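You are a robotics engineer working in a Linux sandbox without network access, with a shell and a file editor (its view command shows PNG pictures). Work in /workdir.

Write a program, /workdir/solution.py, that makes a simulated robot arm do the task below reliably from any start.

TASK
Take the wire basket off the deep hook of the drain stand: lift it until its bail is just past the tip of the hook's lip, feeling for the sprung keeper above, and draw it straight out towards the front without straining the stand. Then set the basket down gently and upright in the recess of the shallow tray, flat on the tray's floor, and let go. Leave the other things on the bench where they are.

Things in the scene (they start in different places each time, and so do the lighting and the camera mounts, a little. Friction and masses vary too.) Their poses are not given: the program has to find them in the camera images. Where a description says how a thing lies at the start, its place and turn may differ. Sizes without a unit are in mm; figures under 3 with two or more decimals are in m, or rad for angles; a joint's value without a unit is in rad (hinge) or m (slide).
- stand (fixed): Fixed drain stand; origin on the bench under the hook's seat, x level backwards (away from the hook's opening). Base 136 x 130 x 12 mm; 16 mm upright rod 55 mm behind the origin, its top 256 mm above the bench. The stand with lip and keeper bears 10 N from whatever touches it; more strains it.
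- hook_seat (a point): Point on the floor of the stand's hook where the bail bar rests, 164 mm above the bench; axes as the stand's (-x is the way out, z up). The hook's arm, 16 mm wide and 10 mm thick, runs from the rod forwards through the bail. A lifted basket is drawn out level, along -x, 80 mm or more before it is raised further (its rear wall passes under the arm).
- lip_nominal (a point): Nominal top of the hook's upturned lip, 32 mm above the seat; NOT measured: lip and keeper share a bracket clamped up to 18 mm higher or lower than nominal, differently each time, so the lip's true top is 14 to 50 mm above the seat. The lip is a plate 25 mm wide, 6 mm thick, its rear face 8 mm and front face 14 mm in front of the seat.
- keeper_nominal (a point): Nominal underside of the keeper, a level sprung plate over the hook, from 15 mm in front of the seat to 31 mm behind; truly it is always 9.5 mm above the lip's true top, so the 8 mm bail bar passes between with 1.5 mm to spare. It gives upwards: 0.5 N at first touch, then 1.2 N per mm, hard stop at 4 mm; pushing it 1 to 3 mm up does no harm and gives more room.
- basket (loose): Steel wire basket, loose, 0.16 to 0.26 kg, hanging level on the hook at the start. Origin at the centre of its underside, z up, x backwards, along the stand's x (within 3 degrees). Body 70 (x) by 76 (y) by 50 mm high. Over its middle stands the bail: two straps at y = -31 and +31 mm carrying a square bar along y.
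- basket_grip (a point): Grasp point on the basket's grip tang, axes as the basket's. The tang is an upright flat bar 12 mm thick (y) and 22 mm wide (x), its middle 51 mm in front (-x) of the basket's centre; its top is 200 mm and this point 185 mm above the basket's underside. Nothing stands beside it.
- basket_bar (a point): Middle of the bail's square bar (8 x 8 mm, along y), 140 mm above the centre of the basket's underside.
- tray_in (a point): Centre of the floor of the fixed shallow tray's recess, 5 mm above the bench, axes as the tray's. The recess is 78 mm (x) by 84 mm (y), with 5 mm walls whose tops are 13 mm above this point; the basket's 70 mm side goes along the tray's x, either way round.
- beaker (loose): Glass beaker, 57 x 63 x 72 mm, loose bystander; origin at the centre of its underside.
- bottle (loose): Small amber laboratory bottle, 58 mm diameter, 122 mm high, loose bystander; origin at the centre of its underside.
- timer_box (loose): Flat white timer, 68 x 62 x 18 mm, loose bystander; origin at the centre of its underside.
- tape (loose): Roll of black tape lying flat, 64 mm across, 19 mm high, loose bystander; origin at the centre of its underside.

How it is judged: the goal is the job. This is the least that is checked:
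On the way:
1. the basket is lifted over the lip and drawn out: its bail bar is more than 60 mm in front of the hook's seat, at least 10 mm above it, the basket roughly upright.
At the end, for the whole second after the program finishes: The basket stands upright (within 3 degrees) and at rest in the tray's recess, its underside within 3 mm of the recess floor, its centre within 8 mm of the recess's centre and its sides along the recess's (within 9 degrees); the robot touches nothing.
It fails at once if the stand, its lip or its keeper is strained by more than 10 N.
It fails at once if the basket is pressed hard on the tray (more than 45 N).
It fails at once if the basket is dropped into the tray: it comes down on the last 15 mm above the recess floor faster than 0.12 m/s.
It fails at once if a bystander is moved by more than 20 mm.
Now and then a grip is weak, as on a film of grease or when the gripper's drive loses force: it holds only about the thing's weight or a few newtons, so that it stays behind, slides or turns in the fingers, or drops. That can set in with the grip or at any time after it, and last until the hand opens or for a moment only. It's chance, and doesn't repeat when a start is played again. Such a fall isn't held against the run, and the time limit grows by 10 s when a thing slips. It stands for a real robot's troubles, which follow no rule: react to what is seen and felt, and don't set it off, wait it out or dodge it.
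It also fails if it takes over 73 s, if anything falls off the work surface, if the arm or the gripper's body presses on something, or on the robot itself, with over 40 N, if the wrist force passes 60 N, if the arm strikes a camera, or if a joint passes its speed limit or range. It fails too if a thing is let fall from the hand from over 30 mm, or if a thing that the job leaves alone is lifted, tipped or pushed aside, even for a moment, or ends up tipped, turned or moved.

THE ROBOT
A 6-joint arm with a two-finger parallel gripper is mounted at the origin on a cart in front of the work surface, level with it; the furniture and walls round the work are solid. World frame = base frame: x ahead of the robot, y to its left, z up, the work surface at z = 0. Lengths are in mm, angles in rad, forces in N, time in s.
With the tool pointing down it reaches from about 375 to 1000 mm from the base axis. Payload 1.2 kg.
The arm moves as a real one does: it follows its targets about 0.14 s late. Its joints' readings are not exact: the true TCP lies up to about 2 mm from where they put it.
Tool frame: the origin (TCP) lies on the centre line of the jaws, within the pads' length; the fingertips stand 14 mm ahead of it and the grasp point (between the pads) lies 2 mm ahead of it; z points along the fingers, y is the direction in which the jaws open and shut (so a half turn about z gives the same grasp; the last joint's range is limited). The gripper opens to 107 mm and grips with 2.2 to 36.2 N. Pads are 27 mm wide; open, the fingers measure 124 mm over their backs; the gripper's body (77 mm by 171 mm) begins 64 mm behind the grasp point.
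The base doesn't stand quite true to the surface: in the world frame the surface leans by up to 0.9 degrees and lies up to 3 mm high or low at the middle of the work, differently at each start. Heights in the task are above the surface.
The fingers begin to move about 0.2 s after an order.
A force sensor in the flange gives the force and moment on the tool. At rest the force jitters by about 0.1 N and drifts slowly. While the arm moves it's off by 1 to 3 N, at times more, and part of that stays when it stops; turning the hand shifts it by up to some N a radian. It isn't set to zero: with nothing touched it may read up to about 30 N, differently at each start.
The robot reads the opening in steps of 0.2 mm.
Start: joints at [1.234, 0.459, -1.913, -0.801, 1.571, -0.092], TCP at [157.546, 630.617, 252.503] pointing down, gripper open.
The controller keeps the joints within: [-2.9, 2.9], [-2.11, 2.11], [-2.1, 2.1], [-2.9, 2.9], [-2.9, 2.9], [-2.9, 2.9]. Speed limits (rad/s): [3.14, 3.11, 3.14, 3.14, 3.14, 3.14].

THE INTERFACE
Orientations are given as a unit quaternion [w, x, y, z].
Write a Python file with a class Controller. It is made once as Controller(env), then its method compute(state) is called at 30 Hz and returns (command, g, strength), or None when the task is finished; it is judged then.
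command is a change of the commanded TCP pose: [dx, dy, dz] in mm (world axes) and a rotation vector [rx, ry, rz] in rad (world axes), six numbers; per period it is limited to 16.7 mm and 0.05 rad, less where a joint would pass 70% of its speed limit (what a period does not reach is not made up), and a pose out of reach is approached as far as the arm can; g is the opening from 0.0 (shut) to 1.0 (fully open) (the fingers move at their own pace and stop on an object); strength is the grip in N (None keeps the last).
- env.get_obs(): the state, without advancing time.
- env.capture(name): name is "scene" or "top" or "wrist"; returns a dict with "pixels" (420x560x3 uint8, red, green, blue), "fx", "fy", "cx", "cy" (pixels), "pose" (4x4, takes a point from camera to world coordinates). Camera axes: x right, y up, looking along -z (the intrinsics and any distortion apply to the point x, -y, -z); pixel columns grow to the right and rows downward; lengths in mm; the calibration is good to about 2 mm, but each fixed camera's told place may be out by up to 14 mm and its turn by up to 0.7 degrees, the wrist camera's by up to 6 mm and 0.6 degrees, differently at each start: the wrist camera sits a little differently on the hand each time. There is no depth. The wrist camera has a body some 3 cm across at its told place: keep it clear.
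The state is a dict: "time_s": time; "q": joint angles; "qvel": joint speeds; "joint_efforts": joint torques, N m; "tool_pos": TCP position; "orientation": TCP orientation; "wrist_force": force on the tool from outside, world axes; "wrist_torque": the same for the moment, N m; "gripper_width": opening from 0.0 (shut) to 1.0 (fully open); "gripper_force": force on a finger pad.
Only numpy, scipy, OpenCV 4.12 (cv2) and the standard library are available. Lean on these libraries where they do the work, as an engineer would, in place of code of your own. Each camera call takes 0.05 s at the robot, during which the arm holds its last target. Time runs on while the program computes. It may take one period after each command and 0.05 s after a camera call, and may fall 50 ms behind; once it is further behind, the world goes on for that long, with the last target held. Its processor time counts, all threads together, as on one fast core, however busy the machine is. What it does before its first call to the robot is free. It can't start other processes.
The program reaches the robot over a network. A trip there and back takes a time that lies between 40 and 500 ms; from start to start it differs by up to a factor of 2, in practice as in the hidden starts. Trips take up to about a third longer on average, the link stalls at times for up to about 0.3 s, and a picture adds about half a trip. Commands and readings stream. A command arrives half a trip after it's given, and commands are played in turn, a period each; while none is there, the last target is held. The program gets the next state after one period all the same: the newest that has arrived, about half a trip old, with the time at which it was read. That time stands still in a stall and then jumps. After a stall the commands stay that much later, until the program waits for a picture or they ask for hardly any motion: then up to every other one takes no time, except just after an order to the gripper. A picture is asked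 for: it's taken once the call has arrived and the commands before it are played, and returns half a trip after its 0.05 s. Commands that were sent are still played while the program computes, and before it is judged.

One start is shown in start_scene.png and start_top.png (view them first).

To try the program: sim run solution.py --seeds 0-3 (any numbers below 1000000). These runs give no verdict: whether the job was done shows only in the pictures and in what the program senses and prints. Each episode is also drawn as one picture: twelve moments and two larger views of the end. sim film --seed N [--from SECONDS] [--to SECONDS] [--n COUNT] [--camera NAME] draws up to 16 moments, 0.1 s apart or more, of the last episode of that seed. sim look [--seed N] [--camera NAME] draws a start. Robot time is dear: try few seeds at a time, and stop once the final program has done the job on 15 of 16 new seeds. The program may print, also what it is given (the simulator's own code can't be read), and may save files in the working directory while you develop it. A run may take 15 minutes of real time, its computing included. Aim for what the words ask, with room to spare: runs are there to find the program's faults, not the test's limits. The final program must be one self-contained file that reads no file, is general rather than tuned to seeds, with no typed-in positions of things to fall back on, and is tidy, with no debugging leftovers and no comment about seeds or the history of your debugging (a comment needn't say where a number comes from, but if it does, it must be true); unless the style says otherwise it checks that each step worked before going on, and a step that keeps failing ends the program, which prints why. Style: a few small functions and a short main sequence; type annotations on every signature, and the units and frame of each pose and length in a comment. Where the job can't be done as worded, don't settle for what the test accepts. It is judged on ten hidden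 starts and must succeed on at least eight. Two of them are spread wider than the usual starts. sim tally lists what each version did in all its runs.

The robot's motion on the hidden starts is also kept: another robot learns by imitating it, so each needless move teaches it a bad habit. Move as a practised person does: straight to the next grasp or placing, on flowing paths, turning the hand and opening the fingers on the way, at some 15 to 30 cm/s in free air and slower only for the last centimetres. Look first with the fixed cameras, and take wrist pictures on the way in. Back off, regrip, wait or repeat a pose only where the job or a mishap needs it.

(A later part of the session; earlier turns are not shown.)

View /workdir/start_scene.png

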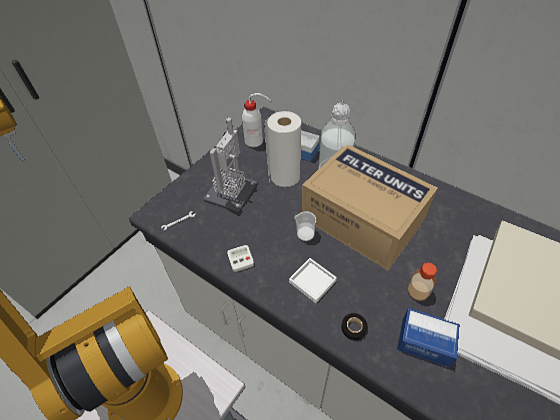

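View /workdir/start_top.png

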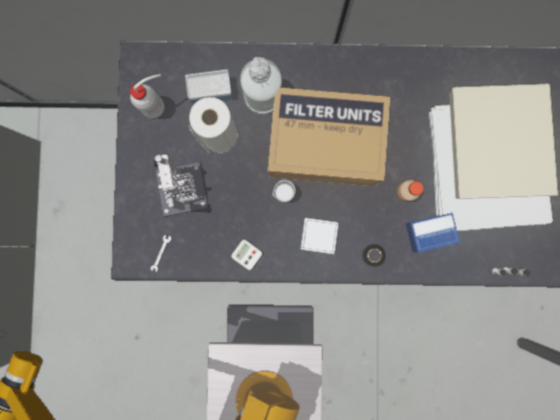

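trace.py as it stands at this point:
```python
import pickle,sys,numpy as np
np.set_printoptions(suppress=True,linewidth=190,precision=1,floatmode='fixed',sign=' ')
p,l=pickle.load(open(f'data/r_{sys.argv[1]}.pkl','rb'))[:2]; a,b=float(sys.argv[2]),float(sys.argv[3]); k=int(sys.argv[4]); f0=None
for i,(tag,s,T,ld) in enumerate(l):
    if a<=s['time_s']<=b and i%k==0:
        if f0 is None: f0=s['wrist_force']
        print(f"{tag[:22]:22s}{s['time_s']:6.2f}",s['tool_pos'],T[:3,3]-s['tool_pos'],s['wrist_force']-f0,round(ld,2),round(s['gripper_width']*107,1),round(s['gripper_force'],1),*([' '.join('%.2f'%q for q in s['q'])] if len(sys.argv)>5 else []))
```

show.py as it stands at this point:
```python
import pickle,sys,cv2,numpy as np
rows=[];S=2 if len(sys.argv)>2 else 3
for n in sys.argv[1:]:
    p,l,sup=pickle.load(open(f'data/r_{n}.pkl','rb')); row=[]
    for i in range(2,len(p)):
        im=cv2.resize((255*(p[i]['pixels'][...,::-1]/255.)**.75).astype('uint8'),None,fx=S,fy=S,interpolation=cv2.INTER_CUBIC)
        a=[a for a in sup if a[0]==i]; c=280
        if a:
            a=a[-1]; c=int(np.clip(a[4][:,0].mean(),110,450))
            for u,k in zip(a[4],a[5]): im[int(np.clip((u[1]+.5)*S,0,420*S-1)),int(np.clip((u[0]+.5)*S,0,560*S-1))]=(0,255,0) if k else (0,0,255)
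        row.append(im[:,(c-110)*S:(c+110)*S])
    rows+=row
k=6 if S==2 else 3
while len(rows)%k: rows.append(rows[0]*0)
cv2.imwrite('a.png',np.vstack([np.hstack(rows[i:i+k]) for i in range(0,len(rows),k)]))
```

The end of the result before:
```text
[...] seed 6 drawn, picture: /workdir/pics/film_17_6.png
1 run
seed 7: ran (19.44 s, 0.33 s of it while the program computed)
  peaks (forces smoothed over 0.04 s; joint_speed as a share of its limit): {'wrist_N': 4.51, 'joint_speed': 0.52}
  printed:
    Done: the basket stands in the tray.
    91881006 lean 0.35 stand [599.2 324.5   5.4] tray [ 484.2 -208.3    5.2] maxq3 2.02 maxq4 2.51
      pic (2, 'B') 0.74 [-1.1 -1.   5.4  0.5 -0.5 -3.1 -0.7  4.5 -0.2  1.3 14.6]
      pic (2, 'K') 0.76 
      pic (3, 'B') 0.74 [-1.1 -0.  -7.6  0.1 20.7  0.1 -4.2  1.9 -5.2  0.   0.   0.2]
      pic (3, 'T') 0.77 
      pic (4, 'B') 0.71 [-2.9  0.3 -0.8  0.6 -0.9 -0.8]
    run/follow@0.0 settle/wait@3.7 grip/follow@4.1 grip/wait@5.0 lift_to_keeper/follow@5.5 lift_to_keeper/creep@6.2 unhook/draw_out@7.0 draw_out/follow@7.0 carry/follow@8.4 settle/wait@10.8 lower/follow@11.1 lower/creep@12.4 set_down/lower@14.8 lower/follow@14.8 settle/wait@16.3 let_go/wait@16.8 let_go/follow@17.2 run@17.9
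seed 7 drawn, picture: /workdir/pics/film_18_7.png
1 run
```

```bash
cd /workdir; python3 trace.py 96092504 6.4 20 4;  python3 trace.py 91881006 8.4 18 4; python3 show.py 96092504 91881006; sim film --seed 7 --from 12 --to 18 --n 12 --camera wrist
```

View /workdir/a.png

```text
grip/wait               6.51 [ 540.0  305.5  208.4] [-0.4  0.5  0.3] [ 0.0  0.0  0.0] -0.15 12.1 2.2
lift_to_keeper/follow   6.64 [ 540.0  305.5  208.3] [-0.1  0.5  6.7] [-0.2 -0.2  0.0] -0.12 12.1 2.2
lift_to_keeper/follow   6.78 [ 540.1  305.5  208.5] [  0.4   0.5  15.9] [ 0.9 -0.1 -2.7] 0.18 12.1 2.2
lift_to_keeper/follow   6.91 [ 540.3  305.2  212.8] [  0.7   0.8  20.8] [ 0.7 -1.3 -4.1] 0.82 12.1 2.2
unhook/follow           7.26 [ 541.6  305.5  236.5] [ 0.2  0.6  0.2] [ 1.3 -0.6 -3.9] -1.54 12.1 2.2
unhook/follow           7.39 [ 541.6  305.5  237.7] [ 1.7  0.6 -4.7] [ 1.6 -0.3 -3.8] -0.39 12.1 2.2
unhook/follow           7.53 [ 541.9  305.5  237.1] [ 2.9  0.7 -7.8] [ 1.0 -0.8 -3.6] 0.87 12.1 2.2
unhook/follow           7.66 [ 543.4  305.6  233.3] [ 2.9  0.6 -7.7] [ 1.1 -0.2 -3.1] 0.67 12.1 2.2
unhook/follow           7.79 [ 545.0  305.6  229.1] [ 2.9  0.7 -7.2] [ 0.8 -0.7 -3.3] 1.19 12.1 2.2
settle/wait             7.92 [ 546.5  305.6  225.3] [ 1.3  0.6 -3.5] [ 1.0 -0.7 -3.5] 1.38 12.1 2.2
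settle/wait             8.06 [ 547.8  305.7  222.5] [ 0.0  0.6 -0.7] [ 0.5 -0.7 -2.4] 0.26 12.1 2.2
let_go/wait             8.19 [ 548.2  305.7  221.7] [-0.0  0.0  0.1] [-0.2 -0.7 -1.0] 0.31 12.1 2.2
let_go/wait             8.32 [ 548.2  305.7  221.7] [-0.1 -0.0  0.1] [-0.1 -0.9 -1.1] 0.28 12.1 9.0
let_go/wait             8.46 [ 548.3  305.7  221.7] [-0.2 -0.0  0.1] [ 0.3 -0.7 -1.2] 0.16 13.6 0.0
let_go/follow           8.59 [ 548.4  305.7  221.6] [-0.8 -0.0  2.1] [ 0.4 -0.7 -1.2] -0.07 35.8 0.0
let_go/follow           8.72 [ 548.3  305.7  221.5] [-4.9  0.4 13.5] [ 0.5 -0.7 -1.6] -0.09 41.7 0.0
let_go/follow           8.86 [ 547.7  305.4  222.9] [-14.4   3.3  30.6] [ 0.4 -0.8 -1.9] -0.06 42.0 0.0
let_go/follow           8.99 [ 543.6  305.8  233.7] [-24.7   8.2  36.5] [ 1.7 -0.3 -1.8] -0.13 42.0 0.0
let_go/follow           9.12 [ 533.8  308.7  252.1] [-31.6  12.5  31.2] [ 1.0 -0.1 -1.4] -0.15 42.0 0.0
let_go/follow           9.26 [ 519.6  314.2  269.4] [-30.4  13.1  21.5] [ 1.0 -1.4 -2.5] -0.27 42.0 0.0
let_go/follow           9.39 [ 503.5  321.2  282.4] [-19.6   8.6  11.1] [ 1.6 -1.2 -2.5] 0.03 42.0 0.0
grip/follow             9.79 [ 484.3  329.7  292.8] [ 1.4 -0.8 -1.2] [ 0.9 -0.9 -1.7] -0.04 42.0 0.0
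grip/follow             9.93 [ 484.3  329.7  292.7] [ 9.1 -5.6 -9.1] [ 0.9 -0.6 -1.8] -0.03 42.0 0.0
grip/follow            10.06 [ 485.6  328.7  292.0] [ 20.4 -12.0 -23.9] [-0.1 -0.2 -1.2] 0.11 42.0 0.0
grip/follow            10.19 [ 492.8  324.1  284.4] [ 24.8 -13.3 -34.7] [ 0.1 -0.4 -1.2] -0.01 42.0 0.0
grip/follow            10.32 [ 504.9  317.1  269.0] [ 22.4  -9.9 -39.5] [-0.1 -0.6 -1.9] 0.02 42.0 0.0
grip/follow            10.46 [ 516.7  311.0  250.2] [ 16.7  -5.1 -37.1] [ 0.8 -0.1 -1.5] -0.2 42.0 0.0
grip/follow            10.59 [ 526.2  307.4  230.6] [  9.5  -1.6 -25.3] [ 0.6 -1.8 -1.4] -0.17 42.0 0.0
grip/wait              10.72 [ 532.1  306.0  214.4] [ 3.6 -0.2 -9.1] [ 1.0 -1.0 -2.5] -0.1 42.0 0.0
grip/wait              10.86 [ 534.6  305.9  206.7] [ 1.2 -0.0 -1.5] [ 0.9 -0.8 -1.6] -0.13 42.0 0.0
grip/wait              10.99 [ 535.2  306.1  206.1] [ 0.6 -0.2 -0.8] [ 0.2 -0.5 -1.4] -0.04 40.5 0.0
grip/wait              11.12 [ 535.3  306.1  206.0] [ 0.4 -0.3 -0.8] [ 0.3 -0.9 -1.4] 0.01 17.6 0.0
lift_to_keeper/follow  11.26 [ 535.4  306.1  206.0] [ 0.7 -0.2  5.6] [ 0.4 -0.5 -1.4] 0.24 11.9 36.0
lift_to_keeper/follow  11.39 [ 535.5  306.1  206.2] [ 1.0 -0.2 14.8] [ 0.3 -0.6 -3.3] 1.18 11.9 36.0
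lift_to_keeper/follow  11.53 [ 535.5  305.9  210.7] [  1.4   0.1  19.5] [ 1.0 -0.4 -3.8] 2.35 11.9 36.0
lift_to_keeper/follow  11.66 [ 536.2  306.0  220.4] [  1.2   0.0  19.2] [ 1.4 -1.4 -3.9] 2.11 11.9 36.0
lift_to_keeper/creep   11.79 [ 536.6  306.1  230.2] [ 1.0 -0.0 14.2] [ 1.0 -1.0 -3.3] 2.07 11.9 36.0
lift_to_keeper/creep   11.93 [ 537.0  306.1  239.3] [ 0.5 -0.1  5.1] [ 1.2 -1.1 -3.5] 2.14 11.9 36.0
lift_to_keeper/creep   12.06 [ 537.3  306.2  244.2] [ 0.3 -0.1  0.7] [ 0.1 -0.5 -3.4] 1.93 11.9 36.0
lift_to_keeper/creep   12.19 [ 537.2  306.1  244.7] [ 0.4 -0.0  0.7] [ 0.5 -0.5 -4.0] 2.16 11.9 36.0
lift_to_keeper/creep   12.32 [ 537.2  306.1  245.0] [ 0.4 -0.0  1.1] [ 0.6 -0.8 -3.9] 2.13 11.9 36.0
lift_to_keeper/creep   12.46 [ 537.2  306.1  245.5] [ 0.4 -0.0  1.2] [ 0.4 -0.7 -3.8] 2.14 11.9 36.0
lift_to_keeper/creep   12.59 [ 537.2  306.1  246.1] [ 0.4 -0.0  1.2] [ 1.0 -1.0 -4.5] 2.72 11.9 36.0
draw_out/follow        12.72 [ 537.2  306.1  246.7] [-1.0 -0.1  1.0] [ 0.7 -0.9 -5.6] 3.19 11.9 36.0
draw_out/follow        12.86 [ 537.2  306.1  247.4] [-2.8 -0.1  0.4] [ 1.1 -0.7 -6.7] 3.92 11.9 36.0
draw_out/follow        12.99 [ 536.2  305.7  248.0] [-3.7  0.2 -0.3] [ 1.2 -0.5 -7.3] 4.27 11.9 36.0
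draw_out/follow        13.12 [ 534.3  305.6  248.1] [-3.7  0.3 -0.4] [ 1.6 -0.5 -7.3] 4.46 11.9 36.0
draw_out/follow        13.26 [ 532.3  305.8  248.1] [-3.6  0.1 -0.4] [ 1.6 -0.7 -7.6] 4.35 11.9 36.0
draw_out/follow        13.39 [ 530.4  305.8  248.1] [-7.2 -0.2 -0.4] [ 1.4 -0.8 -7.4] 4.42 11.9 36.0
draw_out/follow        13.53 [ 528.4  305.8  248.1] [-20.9  -0.7  -0.5] [ 1.5 -0.5 -7.4] 4.14 11.9 36.0
draw_out/follow        13.66 [ 522.0  305.5  247.4] [-31.7  -0.8   0.1] [ 1.6 -0.8 -6.0] 3.14 11.9 36.0
draw_out/follow        13.79 [ 507.7  305.1  248.1] [-34.7  -0.9  -0.7] [ 1.3 -1.3 -3.0] 1.48 11.9 36.0
draw_out/follow        13.93 [ 490.8  304.8  249.0] [-35.2  -1.2  -1.6] [ 0.6 -1.1 -4.7] 1.98 11.9 36.0
carry/follow           14.06 [ 473.6  304.3  249.0] [-33.3  -2.8  -0.4] [ 1.1 -0.5 -3.8] 1.9 11.9 36.0
carry/follow           14.19 [ 456.9  303.8  249.1] [-33.6 -23.4   8.1] [ 0.9  0.2 -3.2] 2.48 11.9 36.0
carry/follow           14.32 [ 440.3  299.8  250.3] [-25.6 -52.2  14.1] [ 0.4  1.9 -4.1] 1.99 11.9 36.0
carry/follow           14.46 [ 424.2  280.9  257.5] [-15.0 -67.3  11.4] [ 0.0  1.8 -4.1] 2.96 11.9 36.0
carry/follow           14.59 [ 415.1  250.4  265.2] [-10.3 -70.9   6.4] [ 1.5  0.7 -2.9] 2.37 11.9 36.0
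carry/follow           14.72 [ 409.4  216.7  270.0] [ -8.5 -71.7   3.3] [ 1.2  0.4 -2.8] 2.25 11.9 36.0
carry/follow           14.86 [ 404.9  182.3  272.8] [ -7.7 -71.7   1.3] [ 0.8  0.2 -4.0] 2.18 11.9 36.0
carry/follow           14.99 [ 401.0  147.9  274.6] [ -7.3 -71.9  -0.2] [ 0.5  0.4 -2.8] 2.24 11.9 36.0
carry/follow           15.12 [ 397.3  113.4  275.5] [ -7.1 -71.8  -1.3] [ 2.2  2.1 -3.7] 2.23 11.9 36.0
carry/follow           15.26 [ 393.8   78.9  275.9] [ -7.0 -71.8  -2.1] [ 1.9  1.8 -5.1] 2.32 11.9 36.0
carry/follow           15.39 [ 390.3   44.4  275.8] [ -7.0 -71.8  -2.7] [ 1.7  2.0 -4.3] 2.32 11.9 36.0
carry/follow           15.53 [ 386.9    9.9  275.4] [ -6.9 -71.4  -3.1] [ 1.3  0.4 -3.8] 2.31 11.9 36.0
carry/follow           15.66 [383.6 -24.5 274.7] [ -6.2 -64.1  -3.2] [ 1.8  1.9 -3.6] 2.29 11.9 36.0
carry/follow           15.79 [380.3 -57.9 273.9] [ -4.7 -48.9  -2.9] [ 1.5 -0.4 -2.4] 2.14 11.9 36.0
carry/follow           15.93 [376.8 -85.2 273.4] [ -2.1 -30.6  -2.7] [ 0.5  0.4 -4.5] 2.23 11.9 36.0
settle/wait            16.27 [ 374.1 -114.8  271.9] [ 0.6 -1.2 -1.1] [ 1.5  0.9 -3.9] 2.19 11.9 36.0
lower/follow           16.41 [ 374.3 -115.3  271.5] [-0.3  0.4 -1.9] [ 1.1  1.2 -3.6] 2.3 11.9 36.0
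lower/follow           16.54 [ 374.3 -115.5  271.3] [ -1.7   2.7 -13.4] [ 1.3  1.0 -3.5] 2.31 11.9 36.0
lower/follow           16.68 [ 374.6 -115.7  268.6] [ -3.9   5.7 -30.1] [ 1.9  1.2 -2.8] 1.77 11.9 36.0
lower/follow           16.81 [ 373.1 -114.0  256.9] [ -3.7   5.9 -38.0] [ 1.5  1.5 -3.7] 2.1 11.9 36.0
lower/follow           16.94 [ 371.3 -111.5  238.7] [ -2.3   3.9 -33.1] [ 1.5  0.8 -2.2] 2.5 11.9 36.0
lower/follow           17.05 [ 370.0 -109.7  223.4] [ -1.0   2.2 -22.0] [ 0.8 -0.0 -3.9] 2.8 11.9 36.0
lower/follow           17.05 [ 370.0 -109.7  223.4] [ -1.0   2.1 -26.6] [ 0.8 -0.0 -3.9] 2.8 11.9 36.0
set_down/follow        17.34 [ 369.2 -108.5  203.7] [ 0.0  1.1 -0.3] [ 1.0  1.3 -3.9] 3.01 11.9 36.0
set_down/follow        17.48 [ 369.4 -108.6  200.9] [  1.0   1.8  17.8] [ 1.7  1.4 -4.2] 2.83 11.9 36.0
set_down/follow        17.61 [ 369.1 -108.4  198.1] [  3.5   3.0  36.3] [ 1.5  0.7 -4.7] 3.08 11.9 36.0
set_down/follow        17.74 [ 368.8 -107.9  204.5] [  6.9   4.4  45.5] [ 1.1  0.6 -4.2] 3.55 11.9 36.0
set_down/follow        17.88 [ 370.6 -107.3  219.3] [  8.4   5.9  45.1] [ 2.7  1.1 -3.6] 2.86 11.9 36.0
set_down/follow        18.01 [ 373.0 -106.0  234.8] [  7.5   5.5  35.2] [ 1.3  0.7 -4.1] 2.72 11.9 36.0
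settle/wait            18.48 [ 380.4 -101.3  269.0] [ 0.1  0.8  1.0] [ 1.3  0.8 -4.1] 2.4 11.9 36.0
lower/follow           18.62 [ 380.4 -101.3  269.3] [-1.0 -0.6 -3.9] [ 1.3  1.1 -3.7] 2.38 11.9 36.0
lower/follow           18.75 [ 380.5 -101.4  269.4] [ -4.4  -2.7 -18.1] [ 1.3  1.0 -3.8] 2.38 11.9 36.0
lower/follow           18.88 [ 379.9 -102.0  265.5] [ -7.5  -4.5 -33.8] [ 1.0  1.2 -3.0] 1.95 11.9 36.0
lower/follow           19.02 [ 376.8 -104.0  251.8] [ -6.5  -3.9 -38.7] [ 0.8  1.4 -3.0] 2.22 11.9 36.0
lower/follow           19.15 [ 373.2 -106.2  233.3] [ -3.4  -1.9 -30.5] [ 0.0  0.3 -3.8] 2.49 11.9 36.0
lower/follow           19.28 [ 370.7 -107.5  215.9] [ -0.9  -0.6 -17.8] [ 1.1  1.1 -4.3] 2.86 11.9 36.0
set_down/follow        19.42 [ 370.0 -107.9  204.9] [-0.1 -0.2 -7.2] [ 1.9  0.7 -3.1] 2.98 11.9 36.0
set_down/follow        19.55 [ 370.2 -108.1  199.2] [-0.3 -0.7 10.5] [ 1.8  0.8 -4.0] 2.84 11.9 36.0
set_down/follow        19.68 [ 369.7 -107.9  199.0] [ 0.2 -3.0 26.6] [ 1.8  1.1 -4.0] 2.79 11.9 36.0
set_down/follow        19.82 [ 369.7 -108.7  209.6] [ 0.2 -5.6 31.6] [ 1.8  1.1 -4.5] 3.07 11.9 36.0
set_down/follow        19.95 [ 370.0 -110.9  225.0] [-0.2 -7.5 31.7] [ 2.0  1.9 -4.4] 2.74 11.9 36.0
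carry/follow            8.53 [ 472.2  332.2  255.7] [-32.7 -16.7   5.2] [ 0.0  0.0  0.0] 2.43 11.9 36.0
carry/follow            8.66 [ 456.7  331.1  255.7] [-22.7 -48.8  11.0] [ 1.5  0.9 -0.5] 1.87 11.9 36.0
carry/follow            8.79 [ 441.4  315.0  260.0] [ -9.2 -67.1  10.4] [-1.0  0.2 -0.0] 2.95 11.9 36.0
carry/follow            8.93 [ 435.0  284.5  266.6] [ -3.4 -71.2   6.3] [ 0.1 -0.7 -0.4] 1.42 12.1 2.2
carry/follow            9.06 [ 432.9  250.3  270.7] [ -1.3 -71.7   3.8] [ 0.9  0.5 -0.6] 0.93 12.1 2.2
carry/follow            9.19 [ 432.2  215.7  273.1] [ -0.1 -71.9   2.3] [ 1.5  0.6 -0.9] 1.66 12.1 2.2
carry/follow            9.32 [ 432.2  181.0  274.8] [  0.4 -71.8   1.2] [ 1.9 -0.2 -0.5] 1.3 12.1 2.2
carry/follow            9.46 [ 432.7  146.4  275.9] [  0.6 -71.8   0.4] [ 0.1 -0.7 -1.3] 0.63 12.1 2.2
carry/follow            9.59 [ 433.3  111.7  276.6] [  0.8 -71.8  -0.3] [ 0.2  1.5 -0.6] 0.47 12.1 2.2
carry/follow            9.72 [ 433.9   77.1  276.9] [  0.9 -71.8  -0.8] [ 0.8 -0.2 -0.2] 0.64 12.1 2.2
carry/follow            9.86 [ 434.7   42.4  276.9] [  1.0 -71.9  -1.2] [ 1.7  1.5  0.1] 0.62 12.1 2.2
carry/follow            9.99 [ 435.5    7.8  276.7] [  1.0 -71.9  -1.5] [ 1.9  0.7 -0.2] 0.67 12.1 2.2
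carry/follow           10.12 [436.0 -26.8 276.4] [  1.4 -71.9  -1.9] [ 1.6  1.0 -0.5] 0.59 12.1 2.2
carry/follow           10.26 [437.0 -61.4 276.2] [  1.2 -71.9  -2.5] [ 0.9  1.2 -0.7] 0.5 12.1 2.2
carry/follow           10.39 [437.9 -96.0 275.6] [  1.1 -67.0  -2.5] [-0.3 -1.0  1.0] 0.6 12.1 2.2
carry/follow           10.53 [ 438.7 -130.2  274.9] [  0.7 -53.5  -2.2] [ 0.8 -1.7  0.9] 0.41 12.1 2.2
carry/follow           10.66 [ 439.3 -159.9  274.0] [  0.4 -35.4  -1.6] [ 0.4  0.4  1.0] 0.32 12.1 2.2
settle/wait            11.01 [ 440.1 -195.9  272.3] [-0.3 -1.2  0.1] [ 1.6  0.3 -0.2] 0.39 12.1 2.2
lower/follow           11.14 [ 440.2 -196.7  272.3] [ 1.9 -0.4 -0.5] [ 1.5  0.4 -0.7] 0.55 12.1 2.2
lower/follow           11.28 [ 440.4 -197.0  272.3] [13.0 -3.3 -3.4] [ 1.1  0.4  0.0] 0.56 12.1 2.2
lower/follow           11.41 [ 443.0 -198.3  272.0] [28.3 -6.9 -9.1] [ 0.4 -0.2 -0.5] 1.01 12.1 2.2
lower/follow           11.54 [ 453.9 -201.8  269.2] [ 34.7  -8.3 -15.1] [-0.4 -0.1  0.2] 0.95 12.1 2.2
lower/follow           11.68 [ 470.8 -206.3  262.6] [ 30.4  -7.1 -21.6] [ 0.7 -0.5  0.3] 0.48 12.1 2.2
lower/follow           11.81 [ 487.6 -210.9  253.3] [ 15.9  -3.3 -21.8] [ 0.9 -0.7 -0.7] 0.15 12.1 2.2
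lower/follow           11.94 [ 499.2 -213.8  240.6] [  4.4  -0.3 -13.7] [ 2.0  0.0  0.0] -0.04 12.1 2.2
lower/follow           12.07 [ 502.7 -214.8  231.5] [ 0.8  0.7 -9.3] [ 1.1  0.0 -0.5] 0.36 12.1 2.2
lower/follow           12.21 [ 503.6 -215.2  227.5] [ -0.0   1.1 -10.0] [ 1.4 -0.0  0.7] 0.47 12.1 2.2
lower/follow           12.34 [ 503.6 -215.2  222.9] [ -0.1   1.1 -10.1] [ 0.8  0.1  0.2] 0.52 12.1 2.2
lower/creep            12.47 [ 503.6 -215.2  217.9] [-0.0  1.0 -5.4] [ 0.4 -0.6  0.4] 0.58 12.1 2.2
lower/creep            12.61 [ 503.5 -215.1  213.5] [ 0.0  1.0 -1.2] [ 1.3  0.0 -0.5] 0.63 12.1 2.2
lower/creep            12.74 [ 503.6 -215.1  212.4] [-0.0  1.0 -0.7] [ 1.4  0.5  0.4] 0.55 12.1 2.2
lower/creep            12.88 [ 503.6 -215.1  212.2] [-0.1  1.0 -1.2] [ 1.3  0.6  0.4] 0.47 12.1 2.2
lower/creep            13.01 [ 503.6 -215.1  211.6] [-0.1  1.0 -1.3] [ 1.2  0.0  0.3] 0.54 12.1 2.2
lower/creep            13.14 [ 503.6 -215.0  210.8] [-0.0  0.9 -1.1] [ 0.8  0.3  0.3] 0.56 12.1 2.2
lower/creep            13.28 [ 503.6 -215.1  210.1] [-0.0  0.9 -1.1] [ 1.1  0.0  0.3] 0.49 12.1 2.2
lower/creep            13.41 [ 503.6 -215.1  209.4] [-0.0  0.9 -1.1] [ 1.1 -0.2  0.4] 0.5 12.1 2.2
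lower/creep            13.54 [ 503.6 -215.1  208.8] [-0.0  0.9 -1.1] [ 1.0 -0.4  0.1] 0.51 12.1 2.2
lower/creep            13.68 [ 503.6 -215.1  208.1] [-0.0  0.9 -1.1] [ 1.2 -0.4  0.3] 0.53 12.1 2.2
lower/creep            13.81 [ 503.6 -215.1  207.4] [-0.0  0.9 -1.1] [ 1.1 -0.3  0.6] 0.53 12.1 2.2
lower/creep            13.94 [ 503.6 -215.0  206.8] [-0.0  0.9 -1.1] [ 0.9 -0.1  0.1] 0.53 12.1 2.2
lower/creep            14.07 [ 503.6 -215.1  206.1] [-0.0  0.9 -1.1] [ 1.0 -0.3  0.2] 0.48 12.1 2.2
lower/creep            14.21 [ 503.6 -215.1  205.4] [-0.0  0.9 -1.1] [ 0.7 -0.5  0.3] 0.52 12.1 2.2
lower/creep            14.34 [ 503.6 -215.1  204.7] [-0.0  1.0 -1.1] [ 1.0 -0.5  0.1] 0.52 12.1 2.2
lower/creep            14.47 [ 503.6 -215.1  204.1] [-0.0  1.0 -1.1] [ 0.9 -0.5  0.1] 0.48 12.1 2.2
lower/creep            14.61 [ 503.6 -215.1  203.4] [-0.0  1.0 -1.1] [ 0.8 -0.4 -0.4] 0.52 12.1 2.2
lower/creep            14.74 [ 503.6 -215.0  202.7] [-0.0  0.9 -1.1] [ 0.6 -0.4 -0.0] 0.51 12.1 2.2
lower/follow           14.88 [ 503.6 -215.1  202.5] [-2.0  1.6  0.1] [ 0.4 -0.8  3.9] -0.87 12.1 2.2
lower/follow           15.01 [ 503.7 -215.2  202.4] [-8.4  3.5 -0.4] [ 0.6 -1.3  6.6] -2.24 12.1 2.2
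lower/follow           15.14 [ 501.4 -214.1  200.8] [-12.5   4.4   0.3] [ 1.0 -1.2  5.9] -2.53 12.1 2.2
lower/follow           15.28 [ 495.6 -212.2  200.5] [-13.0   4.3  -0.4] [ 1.4 -0.6  0.2] -0.01 12.1 2.2
lower/follow           15.41 [ 489.2 -210.2  199.8] [-12.8   4.1  -1.0] [ 0.9  0.1 -0.0] 0.76 12.1 2.2
lower/follow           15.54 [ 482.9 -208.4  198.8] [-12.7   4.1  -1.6] [ 0.4 -0.1  0.3] 1.12 12.1 2.2
lower/follow           15.68 [ 476.6 -206.5  197.6] [-12.7   4.1  -2.1] [ 0.9 -0.2 -0.0] 1.04 12.1 2.2
lower/follow           15.81 [ 470.4 -204.7  196.1] [-12.5   4.1  -2.7] [ 1.5 -0.2  0.1] 1.17 12.1 2.2
lower/follow           15.94 [ 464.2 -202.9  194.5] [-12.4   4.0  -3.2] [ 0.3 -0.0  1.0] 1.12 12.1 2.2
lower/follow           16.07 [ 458.1 -201.1  192.6] [-12.3   4.0  -3.7] [ 0.3 -0.7  1.5] 1.11 12.1 2.2
lower/follow           16.21 [ 452.0 -199.3  190.5] [-12.1   4.0  -4.3] [ 0.8 -0.7  1.2] 0.91 12.1 2.2
settle/wait            16.34 [ 446.0 -197.6  188.2] [-8.7  3.0 -3.2] [-0.2 -1.0  1.6] 0.71 12.1 2.2
settle/wait            16.48 [ 440.2 -195.9  185.8] [-2.9  1.3 -0.7] [ 1.0 -0.7  0.4] 1.43 12.1 2.2
settle/wait            16.61 [ 437.4 -195.1  184.8] [-0.1  0.5  0.2] [ 0.5  0.3 -0.2] 3.35 12.1 2.2
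settle/wait            16.74 [ 437.5 -195.3  184.5] [-0.1  0.7  0.5] [ 0.6 -0.1  0.6] 2.86 12.1 2.2
let_go/wait            16.88 [ 437.5 -195.4  184.4] [ 0.0  0.0  0.0] [ 0.7 -0.2  0.4] 2.74 12.1 2.2
let_go/wait            17.01 [ 437.4 -195.4  184.5] [ 0.0  0.1 -0.0] [ 1.1 -0.2 -0.5] 3.63 12.1 9.0
let_go/wait            17.14 [ 437.4 -195.5  184.6] [ 0.0  0.2 -0.2] [ 0.9 -0.4  1.1] 1.67 17.7 0.0
let_go/follow          17.27 [ 437.4 -195.5  184.8] [-2.4  0.9  2.7] [ 0.8 -0.2  0.8] 1.46 38.8 0.0
let_go/follow          17.41 [ 437.4 -195.6  184.9] [-11.2   3.6  14.0] [ 0.7 -0.3  0.9] 1.46 41.8 0.0
let_go/follow          17.54 [ 434.2 -194.6  188.2] [-19.7   6.2  29.4] [ 1.3 -0.0  0.4] 1.42 42.0 0.0
let_go/follow          17.68 [ 424.6 -191.6  199.5] [-16.2   5.2  33.8] [ 1.1 -1.1  0.6] 1.56 42.0 0.0
let_go/follow          17.81 [ 414.8 -189.3  217.6] [-7.3  3.4 24.4] [ 0.9  0.2  0.8] 0.85 42.0 0.0
picture: /workdir/pics/part_0_7.png
```

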